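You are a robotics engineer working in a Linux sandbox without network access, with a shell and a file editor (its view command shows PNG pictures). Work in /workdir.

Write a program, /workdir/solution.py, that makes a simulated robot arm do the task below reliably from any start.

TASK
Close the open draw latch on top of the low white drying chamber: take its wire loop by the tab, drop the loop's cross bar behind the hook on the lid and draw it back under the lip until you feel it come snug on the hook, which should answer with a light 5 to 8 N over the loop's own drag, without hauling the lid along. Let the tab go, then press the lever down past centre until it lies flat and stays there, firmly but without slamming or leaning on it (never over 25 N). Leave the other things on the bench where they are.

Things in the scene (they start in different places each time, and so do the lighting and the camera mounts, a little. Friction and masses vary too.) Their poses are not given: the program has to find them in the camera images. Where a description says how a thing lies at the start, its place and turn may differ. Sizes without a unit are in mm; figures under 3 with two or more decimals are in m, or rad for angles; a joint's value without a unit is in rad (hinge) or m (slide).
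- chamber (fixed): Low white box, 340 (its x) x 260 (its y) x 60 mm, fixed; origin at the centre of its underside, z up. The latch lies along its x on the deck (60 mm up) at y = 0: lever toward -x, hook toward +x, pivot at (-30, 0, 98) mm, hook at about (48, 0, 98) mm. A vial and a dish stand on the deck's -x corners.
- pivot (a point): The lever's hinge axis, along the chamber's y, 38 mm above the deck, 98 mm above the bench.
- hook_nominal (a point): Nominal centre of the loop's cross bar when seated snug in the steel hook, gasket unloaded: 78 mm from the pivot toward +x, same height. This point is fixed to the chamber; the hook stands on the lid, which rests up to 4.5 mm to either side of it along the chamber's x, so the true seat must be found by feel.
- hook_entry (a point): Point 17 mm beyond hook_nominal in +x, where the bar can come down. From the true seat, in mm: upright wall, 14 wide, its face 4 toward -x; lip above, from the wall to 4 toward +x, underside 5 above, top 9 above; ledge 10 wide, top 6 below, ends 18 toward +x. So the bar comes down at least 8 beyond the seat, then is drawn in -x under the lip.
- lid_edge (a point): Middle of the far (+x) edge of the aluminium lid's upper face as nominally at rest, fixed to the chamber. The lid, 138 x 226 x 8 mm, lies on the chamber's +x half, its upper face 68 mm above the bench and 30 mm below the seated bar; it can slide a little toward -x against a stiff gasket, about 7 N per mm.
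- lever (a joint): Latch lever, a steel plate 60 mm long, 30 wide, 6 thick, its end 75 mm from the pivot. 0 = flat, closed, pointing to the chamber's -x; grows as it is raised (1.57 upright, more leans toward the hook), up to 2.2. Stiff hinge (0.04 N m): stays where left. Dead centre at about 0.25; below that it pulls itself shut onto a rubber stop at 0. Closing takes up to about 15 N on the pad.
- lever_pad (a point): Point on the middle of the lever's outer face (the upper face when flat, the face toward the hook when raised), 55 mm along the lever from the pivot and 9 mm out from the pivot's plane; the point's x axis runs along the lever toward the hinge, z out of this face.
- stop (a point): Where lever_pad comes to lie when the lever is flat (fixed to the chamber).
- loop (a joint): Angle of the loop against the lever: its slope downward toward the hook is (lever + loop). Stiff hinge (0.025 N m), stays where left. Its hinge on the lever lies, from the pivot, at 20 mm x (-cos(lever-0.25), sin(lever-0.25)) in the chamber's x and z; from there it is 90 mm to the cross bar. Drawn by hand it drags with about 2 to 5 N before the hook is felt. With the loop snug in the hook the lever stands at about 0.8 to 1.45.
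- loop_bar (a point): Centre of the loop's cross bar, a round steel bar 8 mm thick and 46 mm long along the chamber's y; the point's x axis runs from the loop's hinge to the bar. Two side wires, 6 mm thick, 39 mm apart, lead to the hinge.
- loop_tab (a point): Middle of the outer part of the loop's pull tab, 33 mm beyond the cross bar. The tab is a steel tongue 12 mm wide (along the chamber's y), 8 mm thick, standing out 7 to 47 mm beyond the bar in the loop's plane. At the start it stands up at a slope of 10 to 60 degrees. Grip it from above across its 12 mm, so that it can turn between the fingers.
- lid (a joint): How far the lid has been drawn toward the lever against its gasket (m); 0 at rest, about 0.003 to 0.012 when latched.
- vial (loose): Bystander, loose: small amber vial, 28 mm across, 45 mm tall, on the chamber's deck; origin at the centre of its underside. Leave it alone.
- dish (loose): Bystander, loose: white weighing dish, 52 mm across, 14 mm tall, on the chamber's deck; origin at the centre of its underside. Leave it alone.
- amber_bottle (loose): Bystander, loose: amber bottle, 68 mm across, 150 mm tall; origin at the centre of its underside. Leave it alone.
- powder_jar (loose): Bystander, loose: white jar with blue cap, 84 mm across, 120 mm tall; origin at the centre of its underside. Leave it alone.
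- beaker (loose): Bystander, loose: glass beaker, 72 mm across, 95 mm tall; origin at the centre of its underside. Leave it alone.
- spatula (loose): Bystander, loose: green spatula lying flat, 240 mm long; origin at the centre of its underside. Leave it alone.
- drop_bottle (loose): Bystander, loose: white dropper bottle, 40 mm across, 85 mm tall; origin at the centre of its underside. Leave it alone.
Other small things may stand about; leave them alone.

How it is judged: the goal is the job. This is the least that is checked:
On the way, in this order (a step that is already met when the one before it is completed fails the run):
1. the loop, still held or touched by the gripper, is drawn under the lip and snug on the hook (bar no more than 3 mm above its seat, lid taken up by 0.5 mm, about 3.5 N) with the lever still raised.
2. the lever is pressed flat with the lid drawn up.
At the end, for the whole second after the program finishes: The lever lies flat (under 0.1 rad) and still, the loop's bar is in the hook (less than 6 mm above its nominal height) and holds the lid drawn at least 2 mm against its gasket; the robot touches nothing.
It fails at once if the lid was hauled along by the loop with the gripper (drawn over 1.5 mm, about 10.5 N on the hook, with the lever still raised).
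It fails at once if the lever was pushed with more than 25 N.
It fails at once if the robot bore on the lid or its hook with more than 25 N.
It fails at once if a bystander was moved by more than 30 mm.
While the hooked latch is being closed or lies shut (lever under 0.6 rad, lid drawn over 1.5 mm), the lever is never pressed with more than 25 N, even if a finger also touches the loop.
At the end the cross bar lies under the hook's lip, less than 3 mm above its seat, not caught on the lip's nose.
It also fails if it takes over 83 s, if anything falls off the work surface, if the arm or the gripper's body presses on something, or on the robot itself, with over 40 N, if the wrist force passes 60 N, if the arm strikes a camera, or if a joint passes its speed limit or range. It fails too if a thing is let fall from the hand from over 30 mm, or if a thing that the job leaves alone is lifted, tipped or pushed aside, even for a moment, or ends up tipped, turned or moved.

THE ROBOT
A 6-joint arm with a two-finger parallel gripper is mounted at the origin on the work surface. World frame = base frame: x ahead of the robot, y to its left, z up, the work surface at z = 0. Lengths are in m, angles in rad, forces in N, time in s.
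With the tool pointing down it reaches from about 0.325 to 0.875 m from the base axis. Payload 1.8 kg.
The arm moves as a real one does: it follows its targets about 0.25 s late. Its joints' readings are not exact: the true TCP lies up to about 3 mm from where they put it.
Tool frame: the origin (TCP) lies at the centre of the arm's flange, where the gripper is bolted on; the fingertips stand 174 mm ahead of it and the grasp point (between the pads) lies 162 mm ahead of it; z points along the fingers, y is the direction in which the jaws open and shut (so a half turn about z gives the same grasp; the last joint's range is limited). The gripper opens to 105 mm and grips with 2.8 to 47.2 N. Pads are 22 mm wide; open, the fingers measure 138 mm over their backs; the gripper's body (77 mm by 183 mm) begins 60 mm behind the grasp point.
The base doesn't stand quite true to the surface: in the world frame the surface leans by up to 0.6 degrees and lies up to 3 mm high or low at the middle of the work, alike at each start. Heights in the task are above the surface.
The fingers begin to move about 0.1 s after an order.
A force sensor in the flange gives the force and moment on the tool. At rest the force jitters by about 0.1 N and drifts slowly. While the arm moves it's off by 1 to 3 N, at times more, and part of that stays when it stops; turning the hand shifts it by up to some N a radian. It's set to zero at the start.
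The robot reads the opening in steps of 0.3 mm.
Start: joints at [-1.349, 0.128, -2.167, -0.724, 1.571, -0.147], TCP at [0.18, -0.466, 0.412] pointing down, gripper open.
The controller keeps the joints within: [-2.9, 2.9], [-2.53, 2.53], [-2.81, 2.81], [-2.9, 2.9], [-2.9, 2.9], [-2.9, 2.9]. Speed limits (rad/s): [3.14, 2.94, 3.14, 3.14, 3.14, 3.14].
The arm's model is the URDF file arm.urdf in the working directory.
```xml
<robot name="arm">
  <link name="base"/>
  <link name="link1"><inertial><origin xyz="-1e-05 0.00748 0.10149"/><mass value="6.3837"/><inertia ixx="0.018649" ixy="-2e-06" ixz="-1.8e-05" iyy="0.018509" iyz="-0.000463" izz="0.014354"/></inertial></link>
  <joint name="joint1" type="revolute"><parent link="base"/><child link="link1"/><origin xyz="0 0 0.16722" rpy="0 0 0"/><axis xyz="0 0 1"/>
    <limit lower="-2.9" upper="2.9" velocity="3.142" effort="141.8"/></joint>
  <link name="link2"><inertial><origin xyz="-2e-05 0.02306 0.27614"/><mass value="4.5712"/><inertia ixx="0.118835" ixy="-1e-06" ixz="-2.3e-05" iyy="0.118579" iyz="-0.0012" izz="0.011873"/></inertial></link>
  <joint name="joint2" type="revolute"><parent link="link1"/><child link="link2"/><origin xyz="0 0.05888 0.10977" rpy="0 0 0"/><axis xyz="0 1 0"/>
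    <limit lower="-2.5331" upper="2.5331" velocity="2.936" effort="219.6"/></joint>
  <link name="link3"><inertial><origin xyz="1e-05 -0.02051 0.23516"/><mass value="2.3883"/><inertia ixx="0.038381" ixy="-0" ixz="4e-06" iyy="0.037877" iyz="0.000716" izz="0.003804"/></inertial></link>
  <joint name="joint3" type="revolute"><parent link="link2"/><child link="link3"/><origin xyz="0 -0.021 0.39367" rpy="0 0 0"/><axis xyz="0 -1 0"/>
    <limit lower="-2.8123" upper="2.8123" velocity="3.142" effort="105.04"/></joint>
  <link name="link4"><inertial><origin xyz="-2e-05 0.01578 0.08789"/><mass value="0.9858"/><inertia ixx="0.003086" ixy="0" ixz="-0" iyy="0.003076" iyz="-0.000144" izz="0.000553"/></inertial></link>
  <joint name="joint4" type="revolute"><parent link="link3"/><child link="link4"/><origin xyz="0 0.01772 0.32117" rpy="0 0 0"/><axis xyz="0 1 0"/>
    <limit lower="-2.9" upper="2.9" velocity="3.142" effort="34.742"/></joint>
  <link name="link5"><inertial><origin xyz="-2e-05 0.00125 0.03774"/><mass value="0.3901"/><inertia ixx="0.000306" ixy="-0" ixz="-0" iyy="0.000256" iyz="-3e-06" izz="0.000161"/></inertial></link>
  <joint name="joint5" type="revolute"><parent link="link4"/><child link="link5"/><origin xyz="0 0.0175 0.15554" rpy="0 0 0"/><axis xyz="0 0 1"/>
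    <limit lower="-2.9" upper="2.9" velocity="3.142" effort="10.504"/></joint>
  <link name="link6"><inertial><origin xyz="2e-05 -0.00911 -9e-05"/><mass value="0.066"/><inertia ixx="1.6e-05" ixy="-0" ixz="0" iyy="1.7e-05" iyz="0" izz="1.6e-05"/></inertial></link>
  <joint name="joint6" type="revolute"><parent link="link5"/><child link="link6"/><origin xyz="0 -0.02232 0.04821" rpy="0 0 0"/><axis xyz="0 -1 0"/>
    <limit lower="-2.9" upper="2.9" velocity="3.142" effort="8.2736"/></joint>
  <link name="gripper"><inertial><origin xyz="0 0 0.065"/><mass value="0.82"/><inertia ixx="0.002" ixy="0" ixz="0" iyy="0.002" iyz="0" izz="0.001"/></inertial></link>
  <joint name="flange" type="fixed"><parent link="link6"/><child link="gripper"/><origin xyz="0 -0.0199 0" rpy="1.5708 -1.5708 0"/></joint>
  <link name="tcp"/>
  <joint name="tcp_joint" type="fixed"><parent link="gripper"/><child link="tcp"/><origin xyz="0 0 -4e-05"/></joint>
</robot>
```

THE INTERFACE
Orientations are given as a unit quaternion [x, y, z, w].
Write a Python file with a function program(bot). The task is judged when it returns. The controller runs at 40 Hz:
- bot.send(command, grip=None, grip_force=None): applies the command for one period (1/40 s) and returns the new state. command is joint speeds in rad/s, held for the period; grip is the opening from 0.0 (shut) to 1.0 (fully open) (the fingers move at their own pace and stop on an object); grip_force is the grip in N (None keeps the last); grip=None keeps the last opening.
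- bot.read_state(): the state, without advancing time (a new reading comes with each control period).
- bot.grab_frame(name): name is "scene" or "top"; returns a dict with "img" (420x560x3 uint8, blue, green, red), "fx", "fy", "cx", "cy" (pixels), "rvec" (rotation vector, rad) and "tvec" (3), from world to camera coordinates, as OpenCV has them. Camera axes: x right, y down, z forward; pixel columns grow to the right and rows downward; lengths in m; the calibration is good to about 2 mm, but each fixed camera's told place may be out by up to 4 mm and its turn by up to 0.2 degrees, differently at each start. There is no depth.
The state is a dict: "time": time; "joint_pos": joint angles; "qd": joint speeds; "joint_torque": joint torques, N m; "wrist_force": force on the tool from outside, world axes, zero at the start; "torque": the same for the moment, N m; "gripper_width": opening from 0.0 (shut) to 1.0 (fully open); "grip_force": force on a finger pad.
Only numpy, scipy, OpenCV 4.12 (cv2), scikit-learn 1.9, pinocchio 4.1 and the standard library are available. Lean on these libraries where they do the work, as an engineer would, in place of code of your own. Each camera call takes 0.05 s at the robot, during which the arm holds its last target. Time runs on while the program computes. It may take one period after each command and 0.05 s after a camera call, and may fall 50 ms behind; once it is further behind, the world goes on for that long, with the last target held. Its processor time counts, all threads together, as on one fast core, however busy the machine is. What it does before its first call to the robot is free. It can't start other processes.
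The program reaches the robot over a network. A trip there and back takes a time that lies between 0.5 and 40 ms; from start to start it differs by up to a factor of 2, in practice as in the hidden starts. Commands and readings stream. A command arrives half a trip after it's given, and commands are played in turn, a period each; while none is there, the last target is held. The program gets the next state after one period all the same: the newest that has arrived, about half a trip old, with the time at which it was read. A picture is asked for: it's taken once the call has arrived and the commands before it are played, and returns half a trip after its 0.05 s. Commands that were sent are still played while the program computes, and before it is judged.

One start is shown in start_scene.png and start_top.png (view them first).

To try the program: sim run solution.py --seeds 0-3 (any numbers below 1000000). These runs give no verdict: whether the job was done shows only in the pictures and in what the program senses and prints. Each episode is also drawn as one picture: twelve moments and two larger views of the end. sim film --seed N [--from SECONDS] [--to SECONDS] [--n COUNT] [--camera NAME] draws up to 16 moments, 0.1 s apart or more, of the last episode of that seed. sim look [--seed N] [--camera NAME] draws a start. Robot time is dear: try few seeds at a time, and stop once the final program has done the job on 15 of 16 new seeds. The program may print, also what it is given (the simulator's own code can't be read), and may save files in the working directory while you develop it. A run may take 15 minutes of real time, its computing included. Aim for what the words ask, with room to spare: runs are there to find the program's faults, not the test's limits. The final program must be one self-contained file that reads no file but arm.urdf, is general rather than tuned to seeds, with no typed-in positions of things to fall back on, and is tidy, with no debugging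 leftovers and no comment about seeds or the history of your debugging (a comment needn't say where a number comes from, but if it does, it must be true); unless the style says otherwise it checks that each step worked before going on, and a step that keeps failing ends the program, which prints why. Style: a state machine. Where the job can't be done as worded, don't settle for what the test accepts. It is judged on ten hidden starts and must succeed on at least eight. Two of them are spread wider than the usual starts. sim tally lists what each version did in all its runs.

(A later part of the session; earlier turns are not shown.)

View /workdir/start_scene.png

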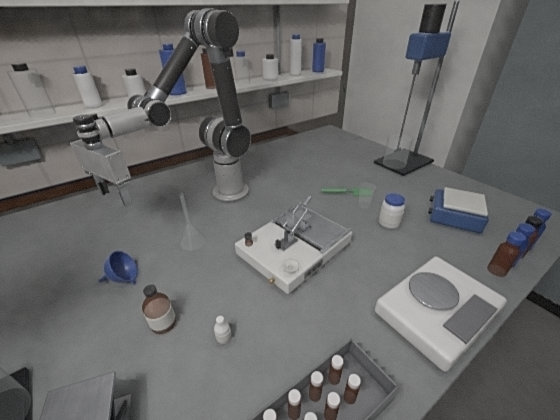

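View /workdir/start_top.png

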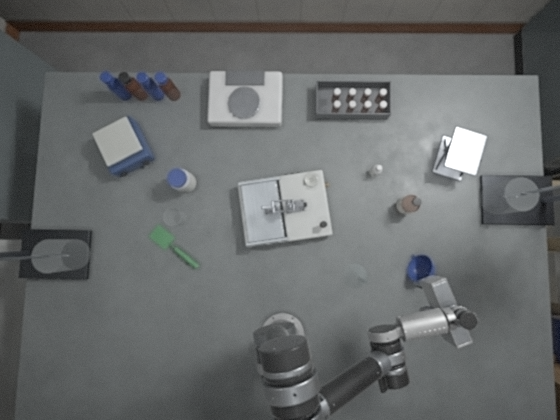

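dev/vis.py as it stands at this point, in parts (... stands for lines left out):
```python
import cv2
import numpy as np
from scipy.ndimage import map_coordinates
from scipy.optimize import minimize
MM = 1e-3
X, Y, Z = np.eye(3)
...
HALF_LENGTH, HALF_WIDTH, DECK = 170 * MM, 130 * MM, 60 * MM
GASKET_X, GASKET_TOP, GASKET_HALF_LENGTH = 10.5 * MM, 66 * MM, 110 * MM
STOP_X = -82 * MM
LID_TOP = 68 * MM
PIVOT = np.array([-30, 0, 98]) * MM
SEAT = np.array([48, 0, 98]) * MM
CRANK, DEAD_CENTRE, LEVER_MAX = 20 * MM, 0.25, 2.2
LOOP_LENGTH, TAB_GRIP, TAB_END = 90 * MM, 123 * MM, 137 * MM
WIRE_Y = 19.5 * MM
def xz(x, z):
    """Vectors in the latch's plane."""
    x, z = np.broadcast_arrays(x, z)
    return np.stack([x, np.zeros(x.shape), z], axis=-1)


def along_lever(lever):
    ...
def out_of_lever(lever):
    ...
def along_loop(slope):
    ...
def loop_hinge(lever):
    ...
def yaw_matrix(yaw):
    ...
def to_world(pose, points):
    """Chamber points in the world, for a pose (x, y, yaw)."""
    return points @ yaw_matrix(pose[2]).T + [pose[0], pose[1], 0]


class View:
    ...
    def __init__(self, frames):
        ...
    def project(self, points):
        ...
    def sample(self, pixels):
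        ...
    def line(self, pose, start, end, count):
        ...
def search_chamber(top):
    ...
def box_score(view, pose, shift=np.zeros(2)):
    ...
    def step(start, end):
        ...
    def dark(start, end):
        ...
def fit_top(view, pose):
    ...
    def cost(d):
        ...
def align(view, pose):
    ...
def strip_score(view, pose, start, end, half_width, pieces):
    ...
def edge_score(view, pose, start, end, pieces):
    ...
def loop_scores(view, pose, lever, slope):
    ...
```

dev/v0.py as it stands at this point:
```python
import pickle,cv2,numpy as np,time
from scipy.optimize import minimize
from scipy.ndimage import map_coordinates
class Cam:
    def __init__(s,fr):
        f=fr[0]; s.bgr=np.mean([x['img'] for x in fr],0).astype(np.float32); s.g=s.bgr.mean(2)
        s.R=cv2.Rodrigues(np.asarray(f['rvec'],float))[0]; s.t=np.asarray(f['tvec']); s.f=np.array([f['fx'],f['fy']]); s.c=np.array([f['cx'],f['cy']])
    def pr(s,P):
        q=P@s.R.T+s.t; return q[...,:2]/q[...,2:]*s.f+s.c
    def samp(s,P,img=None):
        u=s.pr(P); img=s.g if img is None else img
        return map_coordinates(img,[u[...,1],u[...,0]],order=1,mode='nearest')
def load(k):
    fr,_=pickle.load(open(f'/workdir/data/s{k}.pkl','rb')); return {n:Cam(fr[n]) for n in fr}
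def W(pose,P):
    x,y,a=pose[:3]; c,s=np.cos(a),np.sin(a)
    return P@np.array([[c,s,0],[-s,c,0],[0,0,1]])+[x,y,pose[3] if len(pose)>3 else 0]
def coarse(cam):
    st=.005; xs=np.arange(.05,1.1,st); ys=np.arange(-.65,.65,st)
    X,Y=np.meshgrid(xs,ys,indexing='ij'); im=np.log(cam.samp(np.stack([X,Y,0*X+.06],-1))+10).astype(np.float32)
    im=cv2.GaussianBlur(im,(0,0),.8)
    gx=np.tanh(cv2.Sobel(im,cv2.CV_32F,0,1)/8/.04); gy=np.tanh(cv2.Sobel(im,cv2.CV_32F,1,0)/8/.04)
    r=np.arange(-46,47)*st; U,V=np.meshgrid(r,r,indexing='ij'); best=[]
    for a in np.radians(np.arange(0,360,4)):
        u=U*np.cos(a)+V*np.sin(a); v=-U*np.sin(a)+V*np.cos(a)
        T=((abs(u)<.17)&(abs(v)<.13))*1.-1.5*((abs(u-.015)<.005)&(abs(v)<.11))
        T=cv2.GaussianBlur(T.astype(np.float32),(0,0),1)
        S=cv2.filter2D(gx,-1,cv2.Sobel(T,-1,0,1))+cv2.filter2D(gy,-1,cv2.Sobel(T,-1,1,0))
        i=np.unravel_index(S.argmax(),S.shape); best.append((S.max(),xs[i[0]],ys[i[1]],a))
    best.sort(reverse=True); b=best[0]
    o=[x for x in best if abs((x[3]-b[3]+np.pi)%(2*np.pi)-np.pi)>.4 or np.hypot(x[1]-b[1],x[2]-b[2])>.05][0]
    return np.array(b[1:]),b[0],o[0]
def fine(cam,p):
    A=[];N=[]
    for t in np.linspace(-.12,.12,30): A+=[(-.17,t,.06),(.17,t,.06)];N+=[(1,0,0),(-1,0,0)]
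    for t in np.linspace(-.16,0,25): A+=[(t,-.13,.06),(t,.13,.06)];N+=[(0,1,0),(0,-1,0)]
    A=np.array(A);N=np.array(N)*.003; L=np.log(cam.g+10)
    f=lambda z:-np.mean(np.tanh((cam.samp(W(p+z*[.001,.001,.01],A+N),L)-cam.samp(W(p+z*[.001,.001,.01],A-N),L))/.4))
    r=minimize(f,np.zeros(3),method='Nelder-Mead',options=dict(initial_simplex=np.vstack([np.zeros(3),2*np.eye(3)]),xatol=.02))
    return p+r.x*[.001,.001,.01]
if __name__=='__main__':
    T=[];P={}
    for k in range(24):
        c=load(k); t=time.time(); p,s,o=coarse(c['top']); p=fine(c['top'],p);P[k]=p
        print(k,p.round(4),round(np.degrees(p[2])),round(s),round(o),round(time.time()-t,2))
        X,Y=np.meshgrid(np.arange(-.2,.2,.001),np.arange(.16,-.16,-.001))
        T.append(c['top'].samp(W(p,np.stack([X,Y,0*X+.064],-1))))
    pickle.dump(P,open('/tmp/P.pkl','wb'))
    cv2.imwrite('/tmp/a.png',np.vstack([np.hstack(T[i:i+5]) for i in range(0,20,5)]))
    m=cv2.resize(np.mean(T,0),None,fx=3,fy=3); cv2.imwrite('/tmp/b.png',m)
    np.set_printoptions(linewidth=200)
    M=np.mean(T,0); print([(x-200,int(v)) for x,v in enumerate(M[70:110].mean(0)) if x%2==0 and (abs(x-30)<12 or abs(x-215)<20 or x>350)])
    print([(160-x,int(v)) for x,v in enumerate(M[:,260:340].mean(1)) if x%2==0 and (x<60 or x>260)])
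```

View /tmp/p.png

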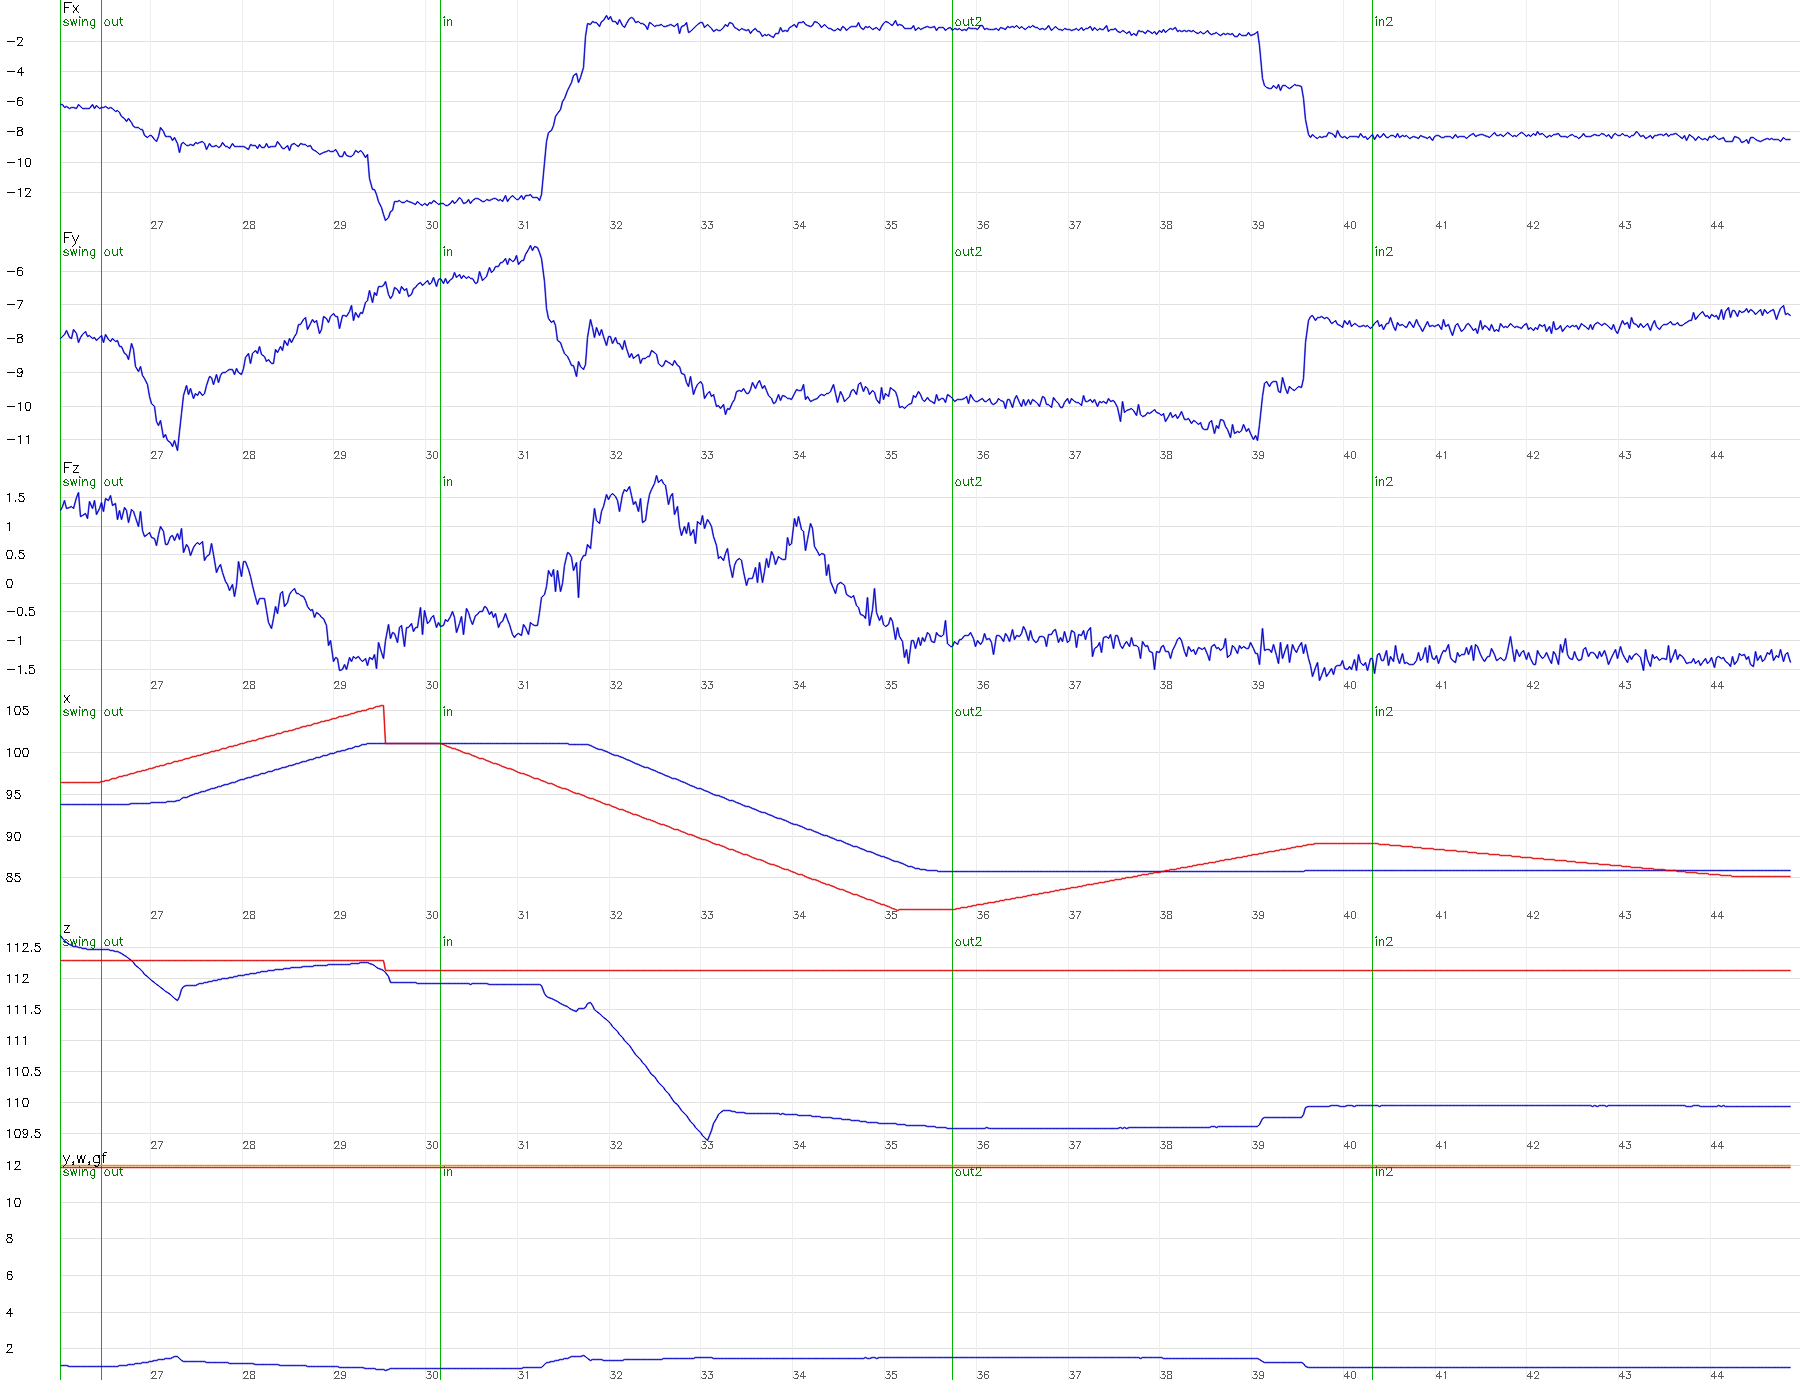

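```bash
cd /workdir; cat > solution.py <<'E'
"""Close the draw latch of the drying chamber.

The two cameras give the chamber's pose and the loop's stance to a few mm; the
rest is done by feel. Positions and forces are in the chamber's frame, and the
hand's position is that of the point between its fingertips.
"""
from collections import Counter, deque
from enum import Enum, auto

import cv2
import numpy as np
import pinocchio as pin
from scipy.ndimage import map_coordinates
from scipy.optimize import minimize

MM = 1e-3
X, Y, Z = np.eye(3)

# Chamber and latch.
HALF_LENGTH, HALF_WIDTH, DECK = 170 * MM, 130 * MM, 60 * MM
GASKET_X, GASKET_TOP, GASKET_HALF_LENGTH = 10.5 * MM, 66 * MM, 110 * MM
STOP_X, LID_TOP = -82 * MM, 68 * MM
PIVOT = np.array([-30, 0, 98]) * MM
SEAT = np.array([48, 0, 98]) * MM
SEAT_SPREAD = 4.5 * MM
BAR_ON_LEDGE, BAR_IN_SLOT = SEAT[2] - 2 * MM, SEAT[2] - 0.5 * MM
CRANK, DEAD_CENTRE, LEVER_MAX, LEVER_FACE = 20 * MM, 0.25, 2.2, 9 * MM
LOOP_LENGTH, TAB_GRIP, TAB_END = 90 * MM, 123 * MM, 137 * MM
WIRE_Y, TAB_WIDTH = 19.5 * MM, 12 * MM

# Robot.
DT = 1 / 40
LAG_STEPS = 11
JOINT_SPEED, JOINT_RANGE = 2.0, np.array([2.9, 2.53, 2.81, 2.9, 2.9, 2.9]) - 0.05
FINGER_LENGTH, FINGER_HALF_WIDTH, FULL_OPENING = 174 * MM, 11 * MM, 105 * MM
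JOINT_FRICTION = np.array([11.4, 17.0, 8.4, 2.75, 0.7, 0.7])  # N m
JOINT_SLACK = np.array([5.0, 5.0, 5.0, 5.0, 0.0, 1.8]) * 1e-3  # target lead that nearly overcomes it

# The job.
TRAVEL_HEIGHT = 270 * MM
GAUGE_X = -125 * MM  # bare deck beyond the lever
GRIP_DEPTH = 10 * MM  # tab's axis above the fingertips
LOOSE_OPENING = 40 * MM
TURNING_GRIP, DRAWING_GRIP = 12.0, 25.0
ENTRY_LEVER = 2.01  # the bar clears the lip and meets the ledge wherever the lid rests
SNUG_FORCE = 6.3
PRESS_RADIUS = 64 * MM
PRESS_FORCE, FORCE_LIMIT = 7.0, 21.0
MAX_ATTEMPTS, TIME_LIMIT = 3, 79.0


class StepFailed(Exception):
    """A step's check did not hold."""


def require(condition, reason):
    if not condition:
        raise StepFailed(reason)


# ---------------------------------------------------------------- latch geometry

def xz(x, z):
    """Vectors in the latch's plane."""
    return np.stack([x, np.zeros_like(x), z], axis=-1)


def along_lever(lever):
    return xz(-np.cos(lever), np.sin(lever))


def out_of_lever(lever):
    return xz(np.sin(lever), np.cos(lever))


def along_loop(slope):
    return xz(np.cos(slope), np.sin(slope))


def loop_hinge(lever):
    return PIVOT + CRANK * along_lever(lever - DEAD_CENTRE)


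def loop_point(lever, slope, length):
    """The point of the loop at a length from its hinge; the slope counts upward."""
    return loop_hinge(lever) + length * along_loop(slope)


def latch_angles(point, length):
    """Lever angle and slope that put the loop's point at that length on a given point."""
    x, _, z = point - PIVOT
    reach = np.hypot(x, z)
    cosine = (length ** 2 - reach ** 2 - CRANK ** 2) / (2 * reach * CRANK)
    lever = np.arccos(np.clip(cosine, -1, 1)) - np.arctan2(z, x) + DEAD_CENTRE
    x, _, z = point - loop_hinge(lever)
    return lever, np.arctan2(z, x)


def yaw_matrix(yaw):
    return pin.utils.rotate("z", yaw)


def to_world(pose, points):
    """Chamber points in the world, for a pose (x, y, yaw)."""
    return points @ yaw_matrix(pose[2]).T + [pose[0], pose[1], 0]


# ---------------------------------------------------------------- vision

class View:
    """The mean of a few frames of one camera, as log brightness."""

    def __init__(self, frames):
        first = frames[0]
        self.image = np.log(np.mean([f["img"] for f in frames], axis=(0, 3)) + 20)
        self.rotation = cv2.Rodrigues(np.asarray(first["rvec"], float))[0]
        self.translation = np.ravel(first["tvec"])
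        self.focal = np.array([first["fx"], first["fy"]])
        self.centre = np.array([first["cx"], first["cy"]])

    def project(self, points):
        local = points @ self.rotation.T + self.translation
        return local[..., :2] / local[..., 2:] * self.focal + self.centre

    def sample(self, pixels):
        return map_coordinates(self.image, [pixels[..., 1], pixels[..., 0]], order=1, mode="nearest")

    def across(self, pose, start, end, count, offsets, shift=np.zeros(2)):
        """Brightness along lines of the chamber's frame, at sideways offsets in pixels."""
        a, b = ((self.project(to_world(pose, np.asarray(p))) + shift)[..., None, :] for p in (start, end))
        normal = (b - a)[..., ::-1] * [1, -1]
        normal /= np.linalg.norm(normal, axis=-1, keepdims=True) + 1e-9
        pixels = a + (b - a) * np.linspace(0, 1, count)[:, None]
        return [self.sample(pixels + offset * normal) for offset in offsets]


def search_chamber(top):
    """Match the box's outline and dark gasket all over the bench, for a rough pose."""
    cell = 5 * MM
    xs, ys = np.arange(0.1, 1.05, cell), np.arange(-0.6, 0.6, cell)
    gx, gy = np.meshgrid(xs, ys, indexing="ij")
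    plan = top.sample(top.project(np.stack([gx, gy, np.full(gx.shape, DECK)], axis=-1)))
    edges = [np.tanh(g / 0.04) for g in np.gradient(cv2.GaussianBlur(np.float32(plan), (0, 0), 0.8))]
    kx, ky = np.meshgrid(*[np.arange(-46, 47) * cell] * 2, indexing="ij")
    best_match, best_pose = -np.inf, None
    for yaw in np.radians(np.arange(0, 360, 4)):
        u = kx * np.cos(yaw) + ky * np.sin(yaw)
        v = ky * np.cos(yaw) - kx * np.sin(yaw)
        box = (abs(u) < HALF_LENGTH) & (abs(v) < HALF_WIDTH)
        gasket = (abs(u - GASKET_X) < cell) & (abs(v) < GASKET_HALF_LENGTH)
        kernels = np.gradient(cv2.GaussianBlur(np.float32(box - 1.5 * gasket), (0, 0), 1))
        match = sum(cv2.filter2D(e, -1, k) for e, k in zip(edges, kernels)) / np.hypot(*kernels).sum()
        i, j = np.unravel_index(match.argmax(), match.shape)
        if match[i, j] > best_match:
            best_match, best_pose = match[i, j], np.array([xs[i], ys[j], yaw])
    require(best_match > 0.45, "no chamber in the top picture")
    return best_pose


def deck_score(view, pose, shift=np.zeros(2)):
    """How well the bare deck's three edges and the gasket fit, for shifts of the picture."""
    a, b = HALF_LENGTH, HALF_WIDTH
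    borders = [([-a, -0.9 * b, DECK], [-a, 0.9 * b, DECK])]
    score = 0
    for side in (-1, 1):
        borders.append(([-0.95 * a, side * b, DECK], [-0.1 * a, side * b, DECK]))
        gasket = [[GASKET_X, side * y, GASKET_TOP] for y in (30 * MM, 105 * MM)]
        middle, left, right = view.across(pose, *gasket, 20, (0, 2, -2), shift)
        score += np.tanh(((left + right) / 2 - middle).mean(axis=-1) / 1.5)
    for border in borders:
        left, right = view.across(pose, *border, 30, (0.8, -0.8), shift)
        score += np.tanh(abs((left - right).mean(axis=-1)) / 0.4)
    return score


def refine_chamber(top, pose):
    scale = np.array([MM, MM, 0.01])
    fit = minimize(lambda d: -deck_score(top, pose + d * scale), np.zeros(3), method="Nelder-Mead",
                   options={"initial_simplex": 2 * np.eye(4, 3), "xatol": 0.05, "fatol": 1e-3})
    return pose + fit.x * scale


def picture_shift(view, pose):
    """How many pixels from its expected place a camera sees the chamber."""
    steps = np.arange(-6, 6.01, 0.2)
    shifts = np.stack(np.meshgrid(steps, steps), axis=-1).reshape(-1, 2)
    rubber_stop, = view.across(pose, [STOP_X, 0, 72 * MM], [STOP_X, 0, 92 * MM], 6, (0,), shifts)
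    return shifts[(deck_score(view, pose, shifts) - 0.5 * rubber_stop.mean(axis=-1)).argmax()]


def share_error(top, scene, pose, shift):
    """The pose that spreads the two cameras' disagreement over both and over the bench's height."""
    point = to_world(pose, DECK * Z)
    per_mm = [(view.project(point + MM * np.eye(3)) - view.project(point)).T for view in (top, scene)]
    move = np.linalg.lstsq(np.vstack(per_mm + [0.3 * Z]), np.r_[0, 0, shift, 0], rcond=None)[0]
    return pose + move * [MM, MM, 0]


def evidence(contrast):
    """Sum over pieces of a line, so damped that no single glint or shadow decides."""
    return np.sqrt(np.clip(contrast, 0, 0.3) + 0.005).sum(axis=-1)


def piece_means(samples):
    return samples.reshape(samples.shape[:-1] + (-1, 4)).mean(axis=-1)


def loop_score(view, pose, lever, slope):
    """How well lever and loop fit at these angles; bare steel may show bright or dark."""
    def strip(start, end, half_width, pieces):
        middle, left, right = view.across(pose, start, end, 4 * pieces, (0, half_width, -half_width))
        a, b = piece_means(middle - left), piece_means(middle - right)
        return evidence(abs(a + b) / 2 - 0.35 * abs(a - b))

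    def edge(start, end, pieces):
        left, right = view.across(pose, start, end, 4 * pieces, (0.8, -0.8))
        return evidence(abs(piece_means(left - right)))

    hinge, u, v = loop_hinge(lever), MM * along_loop(slope), MM * along_lever(lever)
    bar, tip = loop_point(lever, slope, LOOP_LENGTH), loop_point(lever, slope, TAB_END)
    score = (1.3 * strip(bar - WIRE_Y * Y, bar + WIRE_Y * Y, 1.8, 2)
             + 0.5 * strip(hinge - WIRE_Y * Y, hinge + WIRE_Y * Y, 1.8, 2)
             + 1.5 * strip(bar + 10 * u, tip - 2 * u, 2.8, 2)
             + 2.0 * edge(tip - 4 * MM * Y, tip + 4 * MM * Y, 1)
             - strip(tip + 5 * u, tip + 15 * u, 2.8, 1))
    for side in (-Y, Y):
        plate = PIVOT + 6 * MM * out_of_lever(lever) + 15 * MM * side
        score += strip(hinge + 10 * u + WIRE_Y * side, bar - 4 * u + WIRE_Y * side, 1.8, 4)
        score += 0.4 * edge(plate + 35 * v, plate + 72 * v, 2)
    return score


def find_loop(views, pose, slopes, misses):
    """The best fitting lever angle and slope whose tab lies away from earlier misses."""
    lever, slope = np.meshgrid(np.arange(1.0, LEVER_MAX + 0.01, 0.05), np.radians(np.arange(*slopes, 0.5)))
    score = sum(loop_score(view, pose, lever, slope) for view in views) - 0.5 * ((lever - 1.75) / 0.3) ** 2
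    for miss in misses:
        score[np.linalg.norm(loop_point(lever, slope, TAB_GRIP) - miss, axis=-1) < 10 * MM] = -np.inf
    best = score.argmax()
    return lever.flat[best], slope.flat[best]


# ---------------------------------------------------------------- arm

def ease(duration):
    """Fractions of the way, one per period, for a move with smooth ends."""
    u = np.linspace(0, 1, int(duration / DT) + 2)[1:]
    return u ** 3 * (10 - 15 * u + 6 * u ** 2)


class Arm:
    """Moves the downward pointing hand in the chamber's frame.

    In contact the arm's own controller lets joint friction hold it several mm off its target.
    Between hold() and unhold() the targets therefore lead each joint by its friction, the
    remaining error is trimmed away, and the hand gives way to sideways force.
    """

    def __init__(self, bot, model):
        self.bot, self.model, self.data = bot, model, model.createData()
        self.tcp = model.getFrameId("tcp")
        self.state = bot.read_state()
        self.sent = np.array(self.state["joint_pos"])
        self.joints = self.sent.copy()
        self.opening, self.grip_force = FULL_OPENING, TURNING_GRIP
        self.frame, self.hand = pin.SE3.Identity(), np.eye(3)
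        self.forces = deque([np.zeros(3)], maxlen=12)
        self.targets = deque([self.position], maxlen=LAG_STEPS)
        self.holding = False
        self.trim, self.force_zero = np.zeros(3), np.zeros(3)
        self.lean, self.first_lean = np.zeros(6), np.zeros(6)

    def fingertips(self, joints):
        pin.framesForwardKinematics(self.model, self.data, np.asarray(joints))
        return self.frame.actInv(self.data.oMf[self.tcp].act(FINGER_LENGTH * Z))

    @property
    def position(self):
        return self.fingertips(self.state["joint_pos"])

    @property
    def target(self):
        return self.targets[-1]

    @property
    def width(self):
        return self.state["gripper_width"] * FULL_OPENING

    def force(self, periods=3):
        mean = np.mean(list(self.forces)[-periods:], axis=0)
        return self.frame.rotation.T @ mean - self.force_zero

    def tare(self):
        self.force_zero = self.force_zero + self.force(8)

    def solve(self, point, hand, joints, iterations=2):
        goal = self.frame * pin.SE3(hand, point + FINGER_LENGTH * Z)
        for _ in range(iterations):
            jacobian = pin.computeFrameJacobian(self.model, self.data, joints, self.tcp)
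            pin.framesForwardKinematics(self.model, self.data, joints)
            change = np.linalg.solve(jacobian, pin.log6(self.data.oMf[self.tcp].actInv(goal)).vector)
            joints = joints + change / max(1, abs(change).max() / 0.2)
        return joints

    def send(self, joints):
        speed = np.clip((joints - self.sent) / DT, -JOINT_SPEED, JOINT_SPEED)
        self.sent = self.sent + speed * DT
        self.state = self.bot.send(speed, self.opening / FULL_OPENING, self.grip_force)
        self.forces.append(np.array(self.state["wrist_force"]))

    def enter(self, pose, point):
        """Adopt the chamber's frame and swing to a point in it, with the jaws across the latch."""
        self.frame = pin.SE3(yaw_matrix(pose[2]), np.array([pose[0], pose[1], 0]))
        start = self.sent
        guess = np.r_[np.arctan2(pose[1], pose[0]), start[1:]]
        hands = [np.diag([side, -side, -1.0]) for side in (1, -1)]
        goal, self.hand = min(((self.solve(point, hand, guess, 60), hand) for hand in hands),
                              key=lambda option: abs(option[0][5]))
        require(np.linalg.norm(self.fingertips(goal) - point) < MM and np.all(abs(goal) < JOINT_RANGE),
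                "the chamber is out of reach")
        for u in ease(max(1.0, 1.5 * abs(goal - start).max())):
            self.send(start + u * (goal - start))
        self.joints = goal
        self.targets.extend([point] * LAG_STEPS)

    def step(self, point, soft=None):
        """Aim at a point for one period; the error along the direction soft is left untrimmed."""
        if self.holding:
            error = self.targets[0] - self.position
            if soft is not None:
                error -= soft * (error @ soft)
            sideways = self.force()[1]
            error[1] = 0.1 * MM * (sideways - np.clip(sideways, -1, 1))
            self.trim = self.trim + 1.5 * DT * error
        self.targets.append(point)
        previous, self.joints = self.joints, self.solve(point + self.trim, self.hand, self.joints)
        if self.holding:
            self.lean = np.clip(self.lean + (self.joints - previous) / 3e-4, -1, 1)
        self.send(self.joints + JOINT_SLACK * (self.lean - self.first_lean))

    def hold(self):
        """Begin friction compensation from the way the joints are now loaded."""
        gravity = pin.computeGeneralizedGravity(self.model, self.data, np.asarray(self.state["joint_pos"]))
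        self.lean = self.first_lean = np.clip((self.state["joint_torque"] - gravity) / JOINT_FRICTION, -1, 1)
        self.holding = True
        self.stay()

    def unhold(self):
        self.holding = False
        self.trim, self.lean = np.zeros(3), self.first_lean
        self.stay()

    def stay(self):
        """Make the place where the hand is its target."""
        here = self.position
        if self.holding:
            self.trim = self.trim + self.target - here
        self.targets.extend([here] * LAG_STEPS)

    def wait(self, duration):
        for _ in range(round(duration / DT)):
            self.step(self.target)

    def follow(self, path, duration, guard=True):
        """Run along path(u), u from 0 to 1."""
        for u in ease(duration):
            self.step(path(u))
            if guard and np.linalg.norm(self.force()) > FORCE_LIMIT:
                self.stay()
                raise StepFailed("the hand met something in its way")

    def move(self, point, speed=0.15, guard=True):
        start = self.target
        self.follow(lambda u: start + u * (point - start), 0.35 + 1.3 * np.linalg.norm(point - start) / speed, guard)

    def feel(self, direction, speed, distance, force):
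        """Creep until something resists with a force; the place, or None if nothing does."""
        for _ in range(int(distance / speed / DT)):
            self.step(self.target + direction * speed * DT, direction)
            if -self.force(2) @ direction > force:
                self.stay()
                return self.position
        return None

    def close_gently(self, opening):
        """Narrow the jaws until a pad touches."""
        while self.opening > opening and self.state["grip_force"] < 0.5 and abs(self.force(2)[1]) < 1.5:
            self.opening -= 0.4 * MM
            self.step(self.target)


# ---------------------------------------------------------------- the job

class State(Enum):
    FIND_CHAMBER = auto()
    GAUGE_DECK = auto()
    GRIP_TAB = auto()
    EXTEND_LOOP = auto()
    LOWER_BAR = auto()
    DRAW_SNUG = auto()
    LET_GO = auto()
    PRESS_LEVER = auto()
    LOOK_AGAIN = auto()
    DONE = auto()


class LatchJob:
    """Each state's method does its step, checks it and returns the next state."""

    def __init__(self, bot):
        model = pin.buildModelFromUrdf("arm.urdf")
        self.bot, self.arm = bot, Arm(bot, model)
        self.seen_pose = None  # the chamber as the top camera places it
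        self.scene_shift = None
        self.lever = self.slope = None
        self.misses = []  # places where the tab was not
        self.grip_offset = -GRIP_DEPTH * Z  # from the tab's grip point to the hand
        self.entry_lever = ENTRY_LEVER

    def run(self):
        # state: (step, state to go on with if it fails)
        table = {
            State.FIND_CHAMBER: (self.find_chamber, State.FIND_CHAMBER),
            State.GAUGE_DECK: (self.gauge_deck, State.GAUGE_DECK),
            State.GRIP_TAB: (self.grip_tab, State.LOOK_AGAIN),
            State.EXTEND_LOOP: (self.extend_loop, State.LOOK_AGAIN),
            State.LOWER_BAR: (self.lower_bar, State.LOWER_BAR),
            State.DRAW_SNUG: (self.draw_snug, State.EXTEND_LOOP),
            State.LET_GO: (self.let_go, State.LET_GO),
            State.PRESS_LEVER: (self.press_lever, State.PRESS_LEVER),
            State.LOOK_AGAIN: (self.look_again, State.LOOK_AGAIN),
        }
        state, failures = State.FIND_CHAMBER, Counter()
        while state is not State.DONE:
            if self.arm.state["time"] > TIME_LIMIT:
                return self.give_up(f"out of time before {state.name}")
            step, fallback = table[state]
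            try:
                state = step()
            except StepFailed as failure:
                print(f"{state.name} failed: {failure}")
                failures[state] += 1
                if failures[state] == MAX_ATTEMPTS:
                    return self.give_up(f"{state.name} keeps failing: {failure}")
                state = fallback
        print("The latch is closed.")

    def give_up(self, reason):
        print(f"Giving up, {reason}")
        if self.arm.holding:
            self.release()

    def views(self):
        return [View([self.bot.grab_frame(name) for _ in range(3)]) for name in ("top", "scene")]

    def hand_for(self, lever, slope):
        return loop_point(lever, slope, TAB_GRIP) + self.grip_offset

    def held_angles(self):
        return latch_angles(self.arm.position - self.grip_offset, TAB_GRIP)

    def held_bar(self):
        return loop_point(*self.held_angles(), LOOP_LENGTH)

    def swing(self, lever, slope, speed):
        """Carry the held loop to these angles."""
        start = np.array(latch_angles(self.arm.target - self.grip_offset, TAB_GRIP))
        change = np.array([lever, slope]) - start
        length = np.hypot(*(change * [CRANK, TAB_GRIP]))
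        self.arm.follow(lambda u: self.hand_for(*(start + u * change)), 0.6 + 1.3 * length / speed)

    def release(self):
        self.arm.opening = TAB_WIDTH + 16 * MM
        self.arm.wait(0.2)
        self.arm.unhold()
        self.arm.wait(0.3)

    def rise(self, height):
        self.arm.move(np.r_[self.arm.target[:2], height], guard=False)

    def find_chamber(self):
        top, scene = self.views()
        self.seen_pose = refine_chamber(top, search_chamber(top))
        self.scene_shift = picture_shift(scene, self.seen_pose)
        pose = share_error(top, scene, self.seen_pose, self.scene_shift)
        scene.centre = scene.centre + self.scene_shift
        self.lever, self.slope = find_loop((top, scene), self.seen_pose, (5, 66), self.misses)
        self.arm.opening = 0
        self.arm.enter(pose, xz(GAUGE_X, TRAVEL_HEIGHT))
        return State.GAUGE_DECK

    def gauge_deck(self):
        """Touch the deck to learn its height in the arm's own readings."""
        arm = self.arm
        arm.wait(0.3)
        arm.tare()
        arm.move(xz(GAUGE_X, DECK + 9 * MM), 0.2)
        arm.wait(0.5)
        arm.tare()
        touch = arm.feel(-Z, 4.5 * MM, 19 * MM, 2.0)
        require(touch is not None and abs(touch[2] - DECK) < 8 * MM, "the deck is not at its height")
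        arm.frame = arm.frame * pin.SE3(np.eye(3), (touch[2] - DECK) * Z)
        arm.stay()
        return State.GRIP_TAB

    def grip_tab(self):
        arm = self.arm
        self.grip_offset = -GRIP_DEPTH * Z
        grasp = self.hand_for(self.lever, self.slope)
        clear = max(grasp[2] + 40 * MM, PIVOT[2] + 105 * MM)
        self.rise(clear)
        arm.opening, arm.grip_force = LOOSE_OPENING, 4.0
        arm.move(xz(grasp[0], clear), 0.25)
        arm.wait(0.15)
        arm.move(grasp, 0.1)
        arm.wait(0.5)
        arm.tare()
        for _ in range(3):  # the pad that touches first tells how far off centre the tab is
            arm.close_gently(TAB_WIDTH - 6 * MM)
            arm.wait(0.2)
            gap = (arm.width - TAB_WIDTH) / 2
            if gap < 0.3 * MM:
                break
            shift = np.sign(arm.force()[1]) * gap * Y
            arm.opening = arm.width + 4 * MM
            arm.move(arm.target + shift)
            arm.opening = TAB_WIDTH + 5 * MM
            arm.wait(0.7)
        arm.opening, arm.grip_force = 0, TURNING_GRIP
        arm.wait(0.4)
        if abs(arm.width - TAB_WIDTH) > 2 * MM:
            self.misses.append(grasp - self.grip_offset)
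            raise StepFailed(f"the jaws closed to {arm.width / MM:.1f} mm, not on the tab")
        self.misses.clear()
        arm.hold()
        self.grip_offset = arm.position - loop_point(self.lever, self.slope, TAB_GRIP)
        return State.EXTEND_LOOP

    def extend_loop(self):
        """Level the loop and pull it out to the lever's end stop, which fixes where the bar is."""
        arm = self.arm
        arm.grip_force = TURNING_GRIP
        self.swing(1.85, 0.0, 0.05)
        arm.grip_force = DRAWING_GRIP
        arm.wait(0.3)
        end = arm.feel(X, 4 * MM, 20 * MM, 7.5)
        require(end is not None, "the loop came out without meeting the lever's end stop")
        rise = (end - self.grip_offset - loop_hinge(LEVER_MAX))[2]
        self.grip_offset[0] += end[0] - self.hand_for(LEVER_MAX, np.arcsin(rise / TAB_GRIP))[0]
        require(abs(self.grip_offset[0]) < 10 * MM, "the tab is held too far from its middle")
        return State.LOWER_BAR

    def lower_bar(self):
        """Swing the bar down behind the lip until it lands on the ledge."""
        arm, lever = self.arm, self.entry_lever
        slope = -0.02
        self.swing(lever, slope, 0.02)
        arm.wait(0.4)
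        recent = deque(maxlen=30)
        while arm.position[2] > LID_TOP + 2 * MM:
            slope -= (8 if self.held_bar()[2] > SEAT[2] + 5 * MM else 4) * MM * DT / TAB_GRIP
            normal = along_loop(slope + np.pi / 2)
            arm.step(self.hand_for(lever, slope), normal)
            recent.append(arm.force(2) @ normal)
            if recent[-1] > (np.median(recent) + 2.0 if len(recent) == recent.maxlen else 8.0):
                break
        arm.stay()
        height = self.held_bar()[2]
        if height > BAR_ON_LEDGE + 7 * MM:
            self.entry_lever = min(lever + 0.12, LEVER_MAX - 0.03)
            raise StepFailed("the bar landed on top of the lip")
        if arm.position[2] < LID_TOP + 2.5 * MM:
            self.entry_lever = lever - 0.17
            raise StepFailed("the bar missed the ledge")
        self.grip_offset[2] += (height - BAR_ON_LEDGE) * TAB_GRIP / LOOP_LENGTH
        return State.DRAW_SNUG

    def draw_snug(self):
        """Draw the bar along the slot under the lip until the hook answers."""
        arm = self.arm
        start = x = self.held_bar()[0]
        self.swing(*latch_angles(xz(x, BAR_IN_SLOT), LOOP_LENGTH), 0.02)
        trail, drag, answer = [], None, 0.0
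        while answer < SNUG_FORCE and x > SEAT[0] - SEAT_SPREAD - 10 * MM:
            x -= (2.2 if answer < 1.5 else 0.7) * MM * DT
            arm.step(self.hand_for(*latch_angles(xz(x, BAR_IN_SLOT), LOOP_LENGTH)), X)
            bar, pull = self.held_bar()[0], arm.force()[0]
            if bar < start - 1.5 * MM:
                trail.append((bar, pull))
            behind = [f for at, f in trail if 0.7 * MM < at - bar < 2.7 * MM]
            if answer < 1.5 and len(behind) > 8:
                drag = np.median(behind)
            answer = pull - (5.0 if drag is None else drag)
            if drag is None and answer < SNUG_FORCE:
                answer = 0.0
        arm.stay()
        arm.wait(0.3)
        seat = self.held_bar()[0] - SEAT[0]
        if drag is None or answer < SNUG_FORCE or not -SEAT_SPREAD - 4 * MM < seat < SEAT_SPREAD + MM:
            self.swing(*latch_angles(xz(start + MM, BAR_IN_SLOT), LOOP_LENGTH), 0.01)
            raise StepFailed(f"no hook at the seat; the bar stopped {seat / MM:+.1f} mm from it")
        print(f"Snug {seat / MM:+.1f} mm from the nominal seat, "
              f"{arm.force(8)[0] - drag:.1f} N over a drag of {drag:.1f} N.")
        self.lever = self.held_angles()[0]
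        return State.LET_GO

    def let_go(self):
        self.release()
        require(self.arm.width > TAB_WIDTH + 8 * MM, "the jaws did not open")
        return State.PRESS_LEVER

    def press_lever(self):
        """Push the lever along its arc with the shut fingertips' edge, then press it onto its stop."""
        arm = self.arm
        angle, radius = max(self.lever, 1.0) + 0.3, PRESS_RADIUS

        def on_face():
            return PIVOT + radius * along_lever(angle) + LEVER_FACE * out_of_lever(angle) + FINGER_HALF_WIDTH * X

        self.rise(on_face()[2] if arm.target[0] > SEAT[0] else PIVOT[2] + 100 * MM)
        arm.opening, arm.grip_force = 0, DRAWING_GRIP
        arm.move(xz(on_face()[0], arm.target[2]), 0.12)
        arm.move(on_face())
        arm.wait(0.2)
        arm.tare()
        peak = 0.0
        while angle > 0.17 and peak < FORCE_LIMIT:
            angle -= np.interp(angle, [0.2, 0.6], [0.12, 0.25]) * DT
            rubbing = arm.force() @ along_lever(angle)
            radius += 1.0 * MM * DT * (rubbing - np.clip(rubbing, -1.5, 1.5))
            radius = np.clip(radius, PRESS_RADIUS - 8 * MM, PRESS_RADIUS + 4 * MM)
            arm.step(on_face())
            peak = max(peak, np.linalg.norm(arm.force(2)))
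        if peak >= FORCE_LIMIT:
            arm.stay()
            arm.move(arm.target + 15 * MM * out_of_lever(angle), guard=False)
            raise StepFailed("the lever resists too much")
        arm.wait(0.4)
        touch = arm.feel(-Z, 3 * MM, 22 * MM, PRESS_FORCE)
        arm.wait(0.3)
        self.rise(PIVOT[2] + 70 * MM)
        arm.wait(0.3)
        require(touch is not None, "the fingertips did not find the lever on its stop")
        proud = touch[2] - PIVOT[2] - LEVER_FACE
        require(abs(proud) < 3 * MM, f"the lever lies {proud / MM:+.1f} mm from flat")
        print(f"Lever closed with at most {peak:.1f} N; it lies {proud / MM:+.1f} mm from flat.")
        return State.DONE

    def look_again(self):
        """Let go, clear the cameras' view and find the loop anew."""
        arm = self.arm
        self.release()
        self.rise(TRAVEL_HEIGHT)
        arm.move(xz(-HALF_LENGTH - 60 * MM, TRAVEL_HEIGHT), 0.3, guard=False)
        arm.wait(0.4)
        top, scene = self.views()
        scene.centre = scene.centre + self.scene_shift
        self.lever, self.slope = find_loop((top, scene), self.seen_pose, (-8, 70), self.misses)
        return State.GRIP_TAB


def program(bot):
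    LatchJob(bot).run()
E
cat > dev/wrap.py <<'E'

# ---- dev logging
import pickle
_send=Arm.send; LOG=[]; TAG=['']
def _s(self,j):
    _send(self,j); st=self.state
    LOG.append(dict(tag=TAG[0],t=st['time'],cmd=self.target.copy(),pos=self.position,F=self.force(1),w=self.width*1e3,gf=st['grip_force'],q=st['joint_pos'],sent=self.sent,tau=st['joint_torque'],trim=self.trim.copy(),lean=self.lean.copy()))
Arm.send=_s
def _w(n):
    f=getattr(LatchJob,n)
    def g(self):
        TAG[0]=n
        try: return f(self)
        finally:
            if n in('gauge_deck','grip_tab','extend_loop','lower_bar','look_again'): print('  %s t=%.1f off=%s lever=%.2f slope=%.1f dz=%.1f'%(n,self.arm.state['time'],(self.grip_offset*1e3).round(1),self.lever,np.degrees(self.slope),self.arm.frame.translation[2]*1e3))
    setattr(LatchJob,n,g)
for _n in 'find_chamber gauge_deck grip_tab extend_loop lower_bar draw_snug let_go press_lever look_again'.split(): _w(_n)
def program(bot):
    j=LatchJob(bot)
    try: j.run()
    finally:
        k='%04d'%(j.seen_pose[0]*1e4); print('log',k,j.seen_pose.round(3),(j.arm.frame.translation[:2]-j.seen_pose[:2]).round(4))
        pickle.dump(LOG,open(f'/workdir/data/log_{k}.pkl','wb'))
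        j.arm.move(xz(-.3,.27),.3,False); j.arm.wait(.3)
        pickle.dump(({n:[bot.grab_frame(n) for _ in range(3)] for n in('top','scene')},j.seen_pose,j.scene_shift),open(f'/workdir/data/end_{k}.pkl','wb'))
E
cat solution.py dev/wrap.py > dev/t.py; sim run dev/t.py --seeds 5;  python3 dev/plot.py $(ls -t data/log_*|head -1) 10
```

View /tmp/p.png

```text
seed 5: ran (53.61 s, 0.5 s of it while the program computed)
  peaks (forces smoothed over 0.04 s; joint_speed as a share of its limit): {'wrist_N': 14.49, 'joint_speed': 0.38}
  printed:
      gauge_deck t=7.9 off=[ -0.  -0. -10.] lever=1.60 slope=46.0 dz=0.1
      grip_tab t=14.9 off=[ 0.3 -0.4 -9.2] lever=1.60 slope=46.0 dz=0.1
      extend_loop t=20.6 off=[ 0.4 -0.4 -9.2] lever=1.60 slope=46.0 dz=0.1
      lower_bar t=26.4 off=[ 0.4 -0.4 -7.7] lever=1.60 slope=46.0 dz=0.1
    Snug -5.3 mm from the nominal seat, 6.5 N over a drag of 7.1 N.
    Lever closed with at most 5.2 N; it lies -0.3 mm from flat.
    The latch is closed.
    log 5370 [0.537 0.138 1.369] [ 0.0004 -0.0007]
seed 5 drawn, picture: /workdir/pics/film_26_5.png
1 run
```

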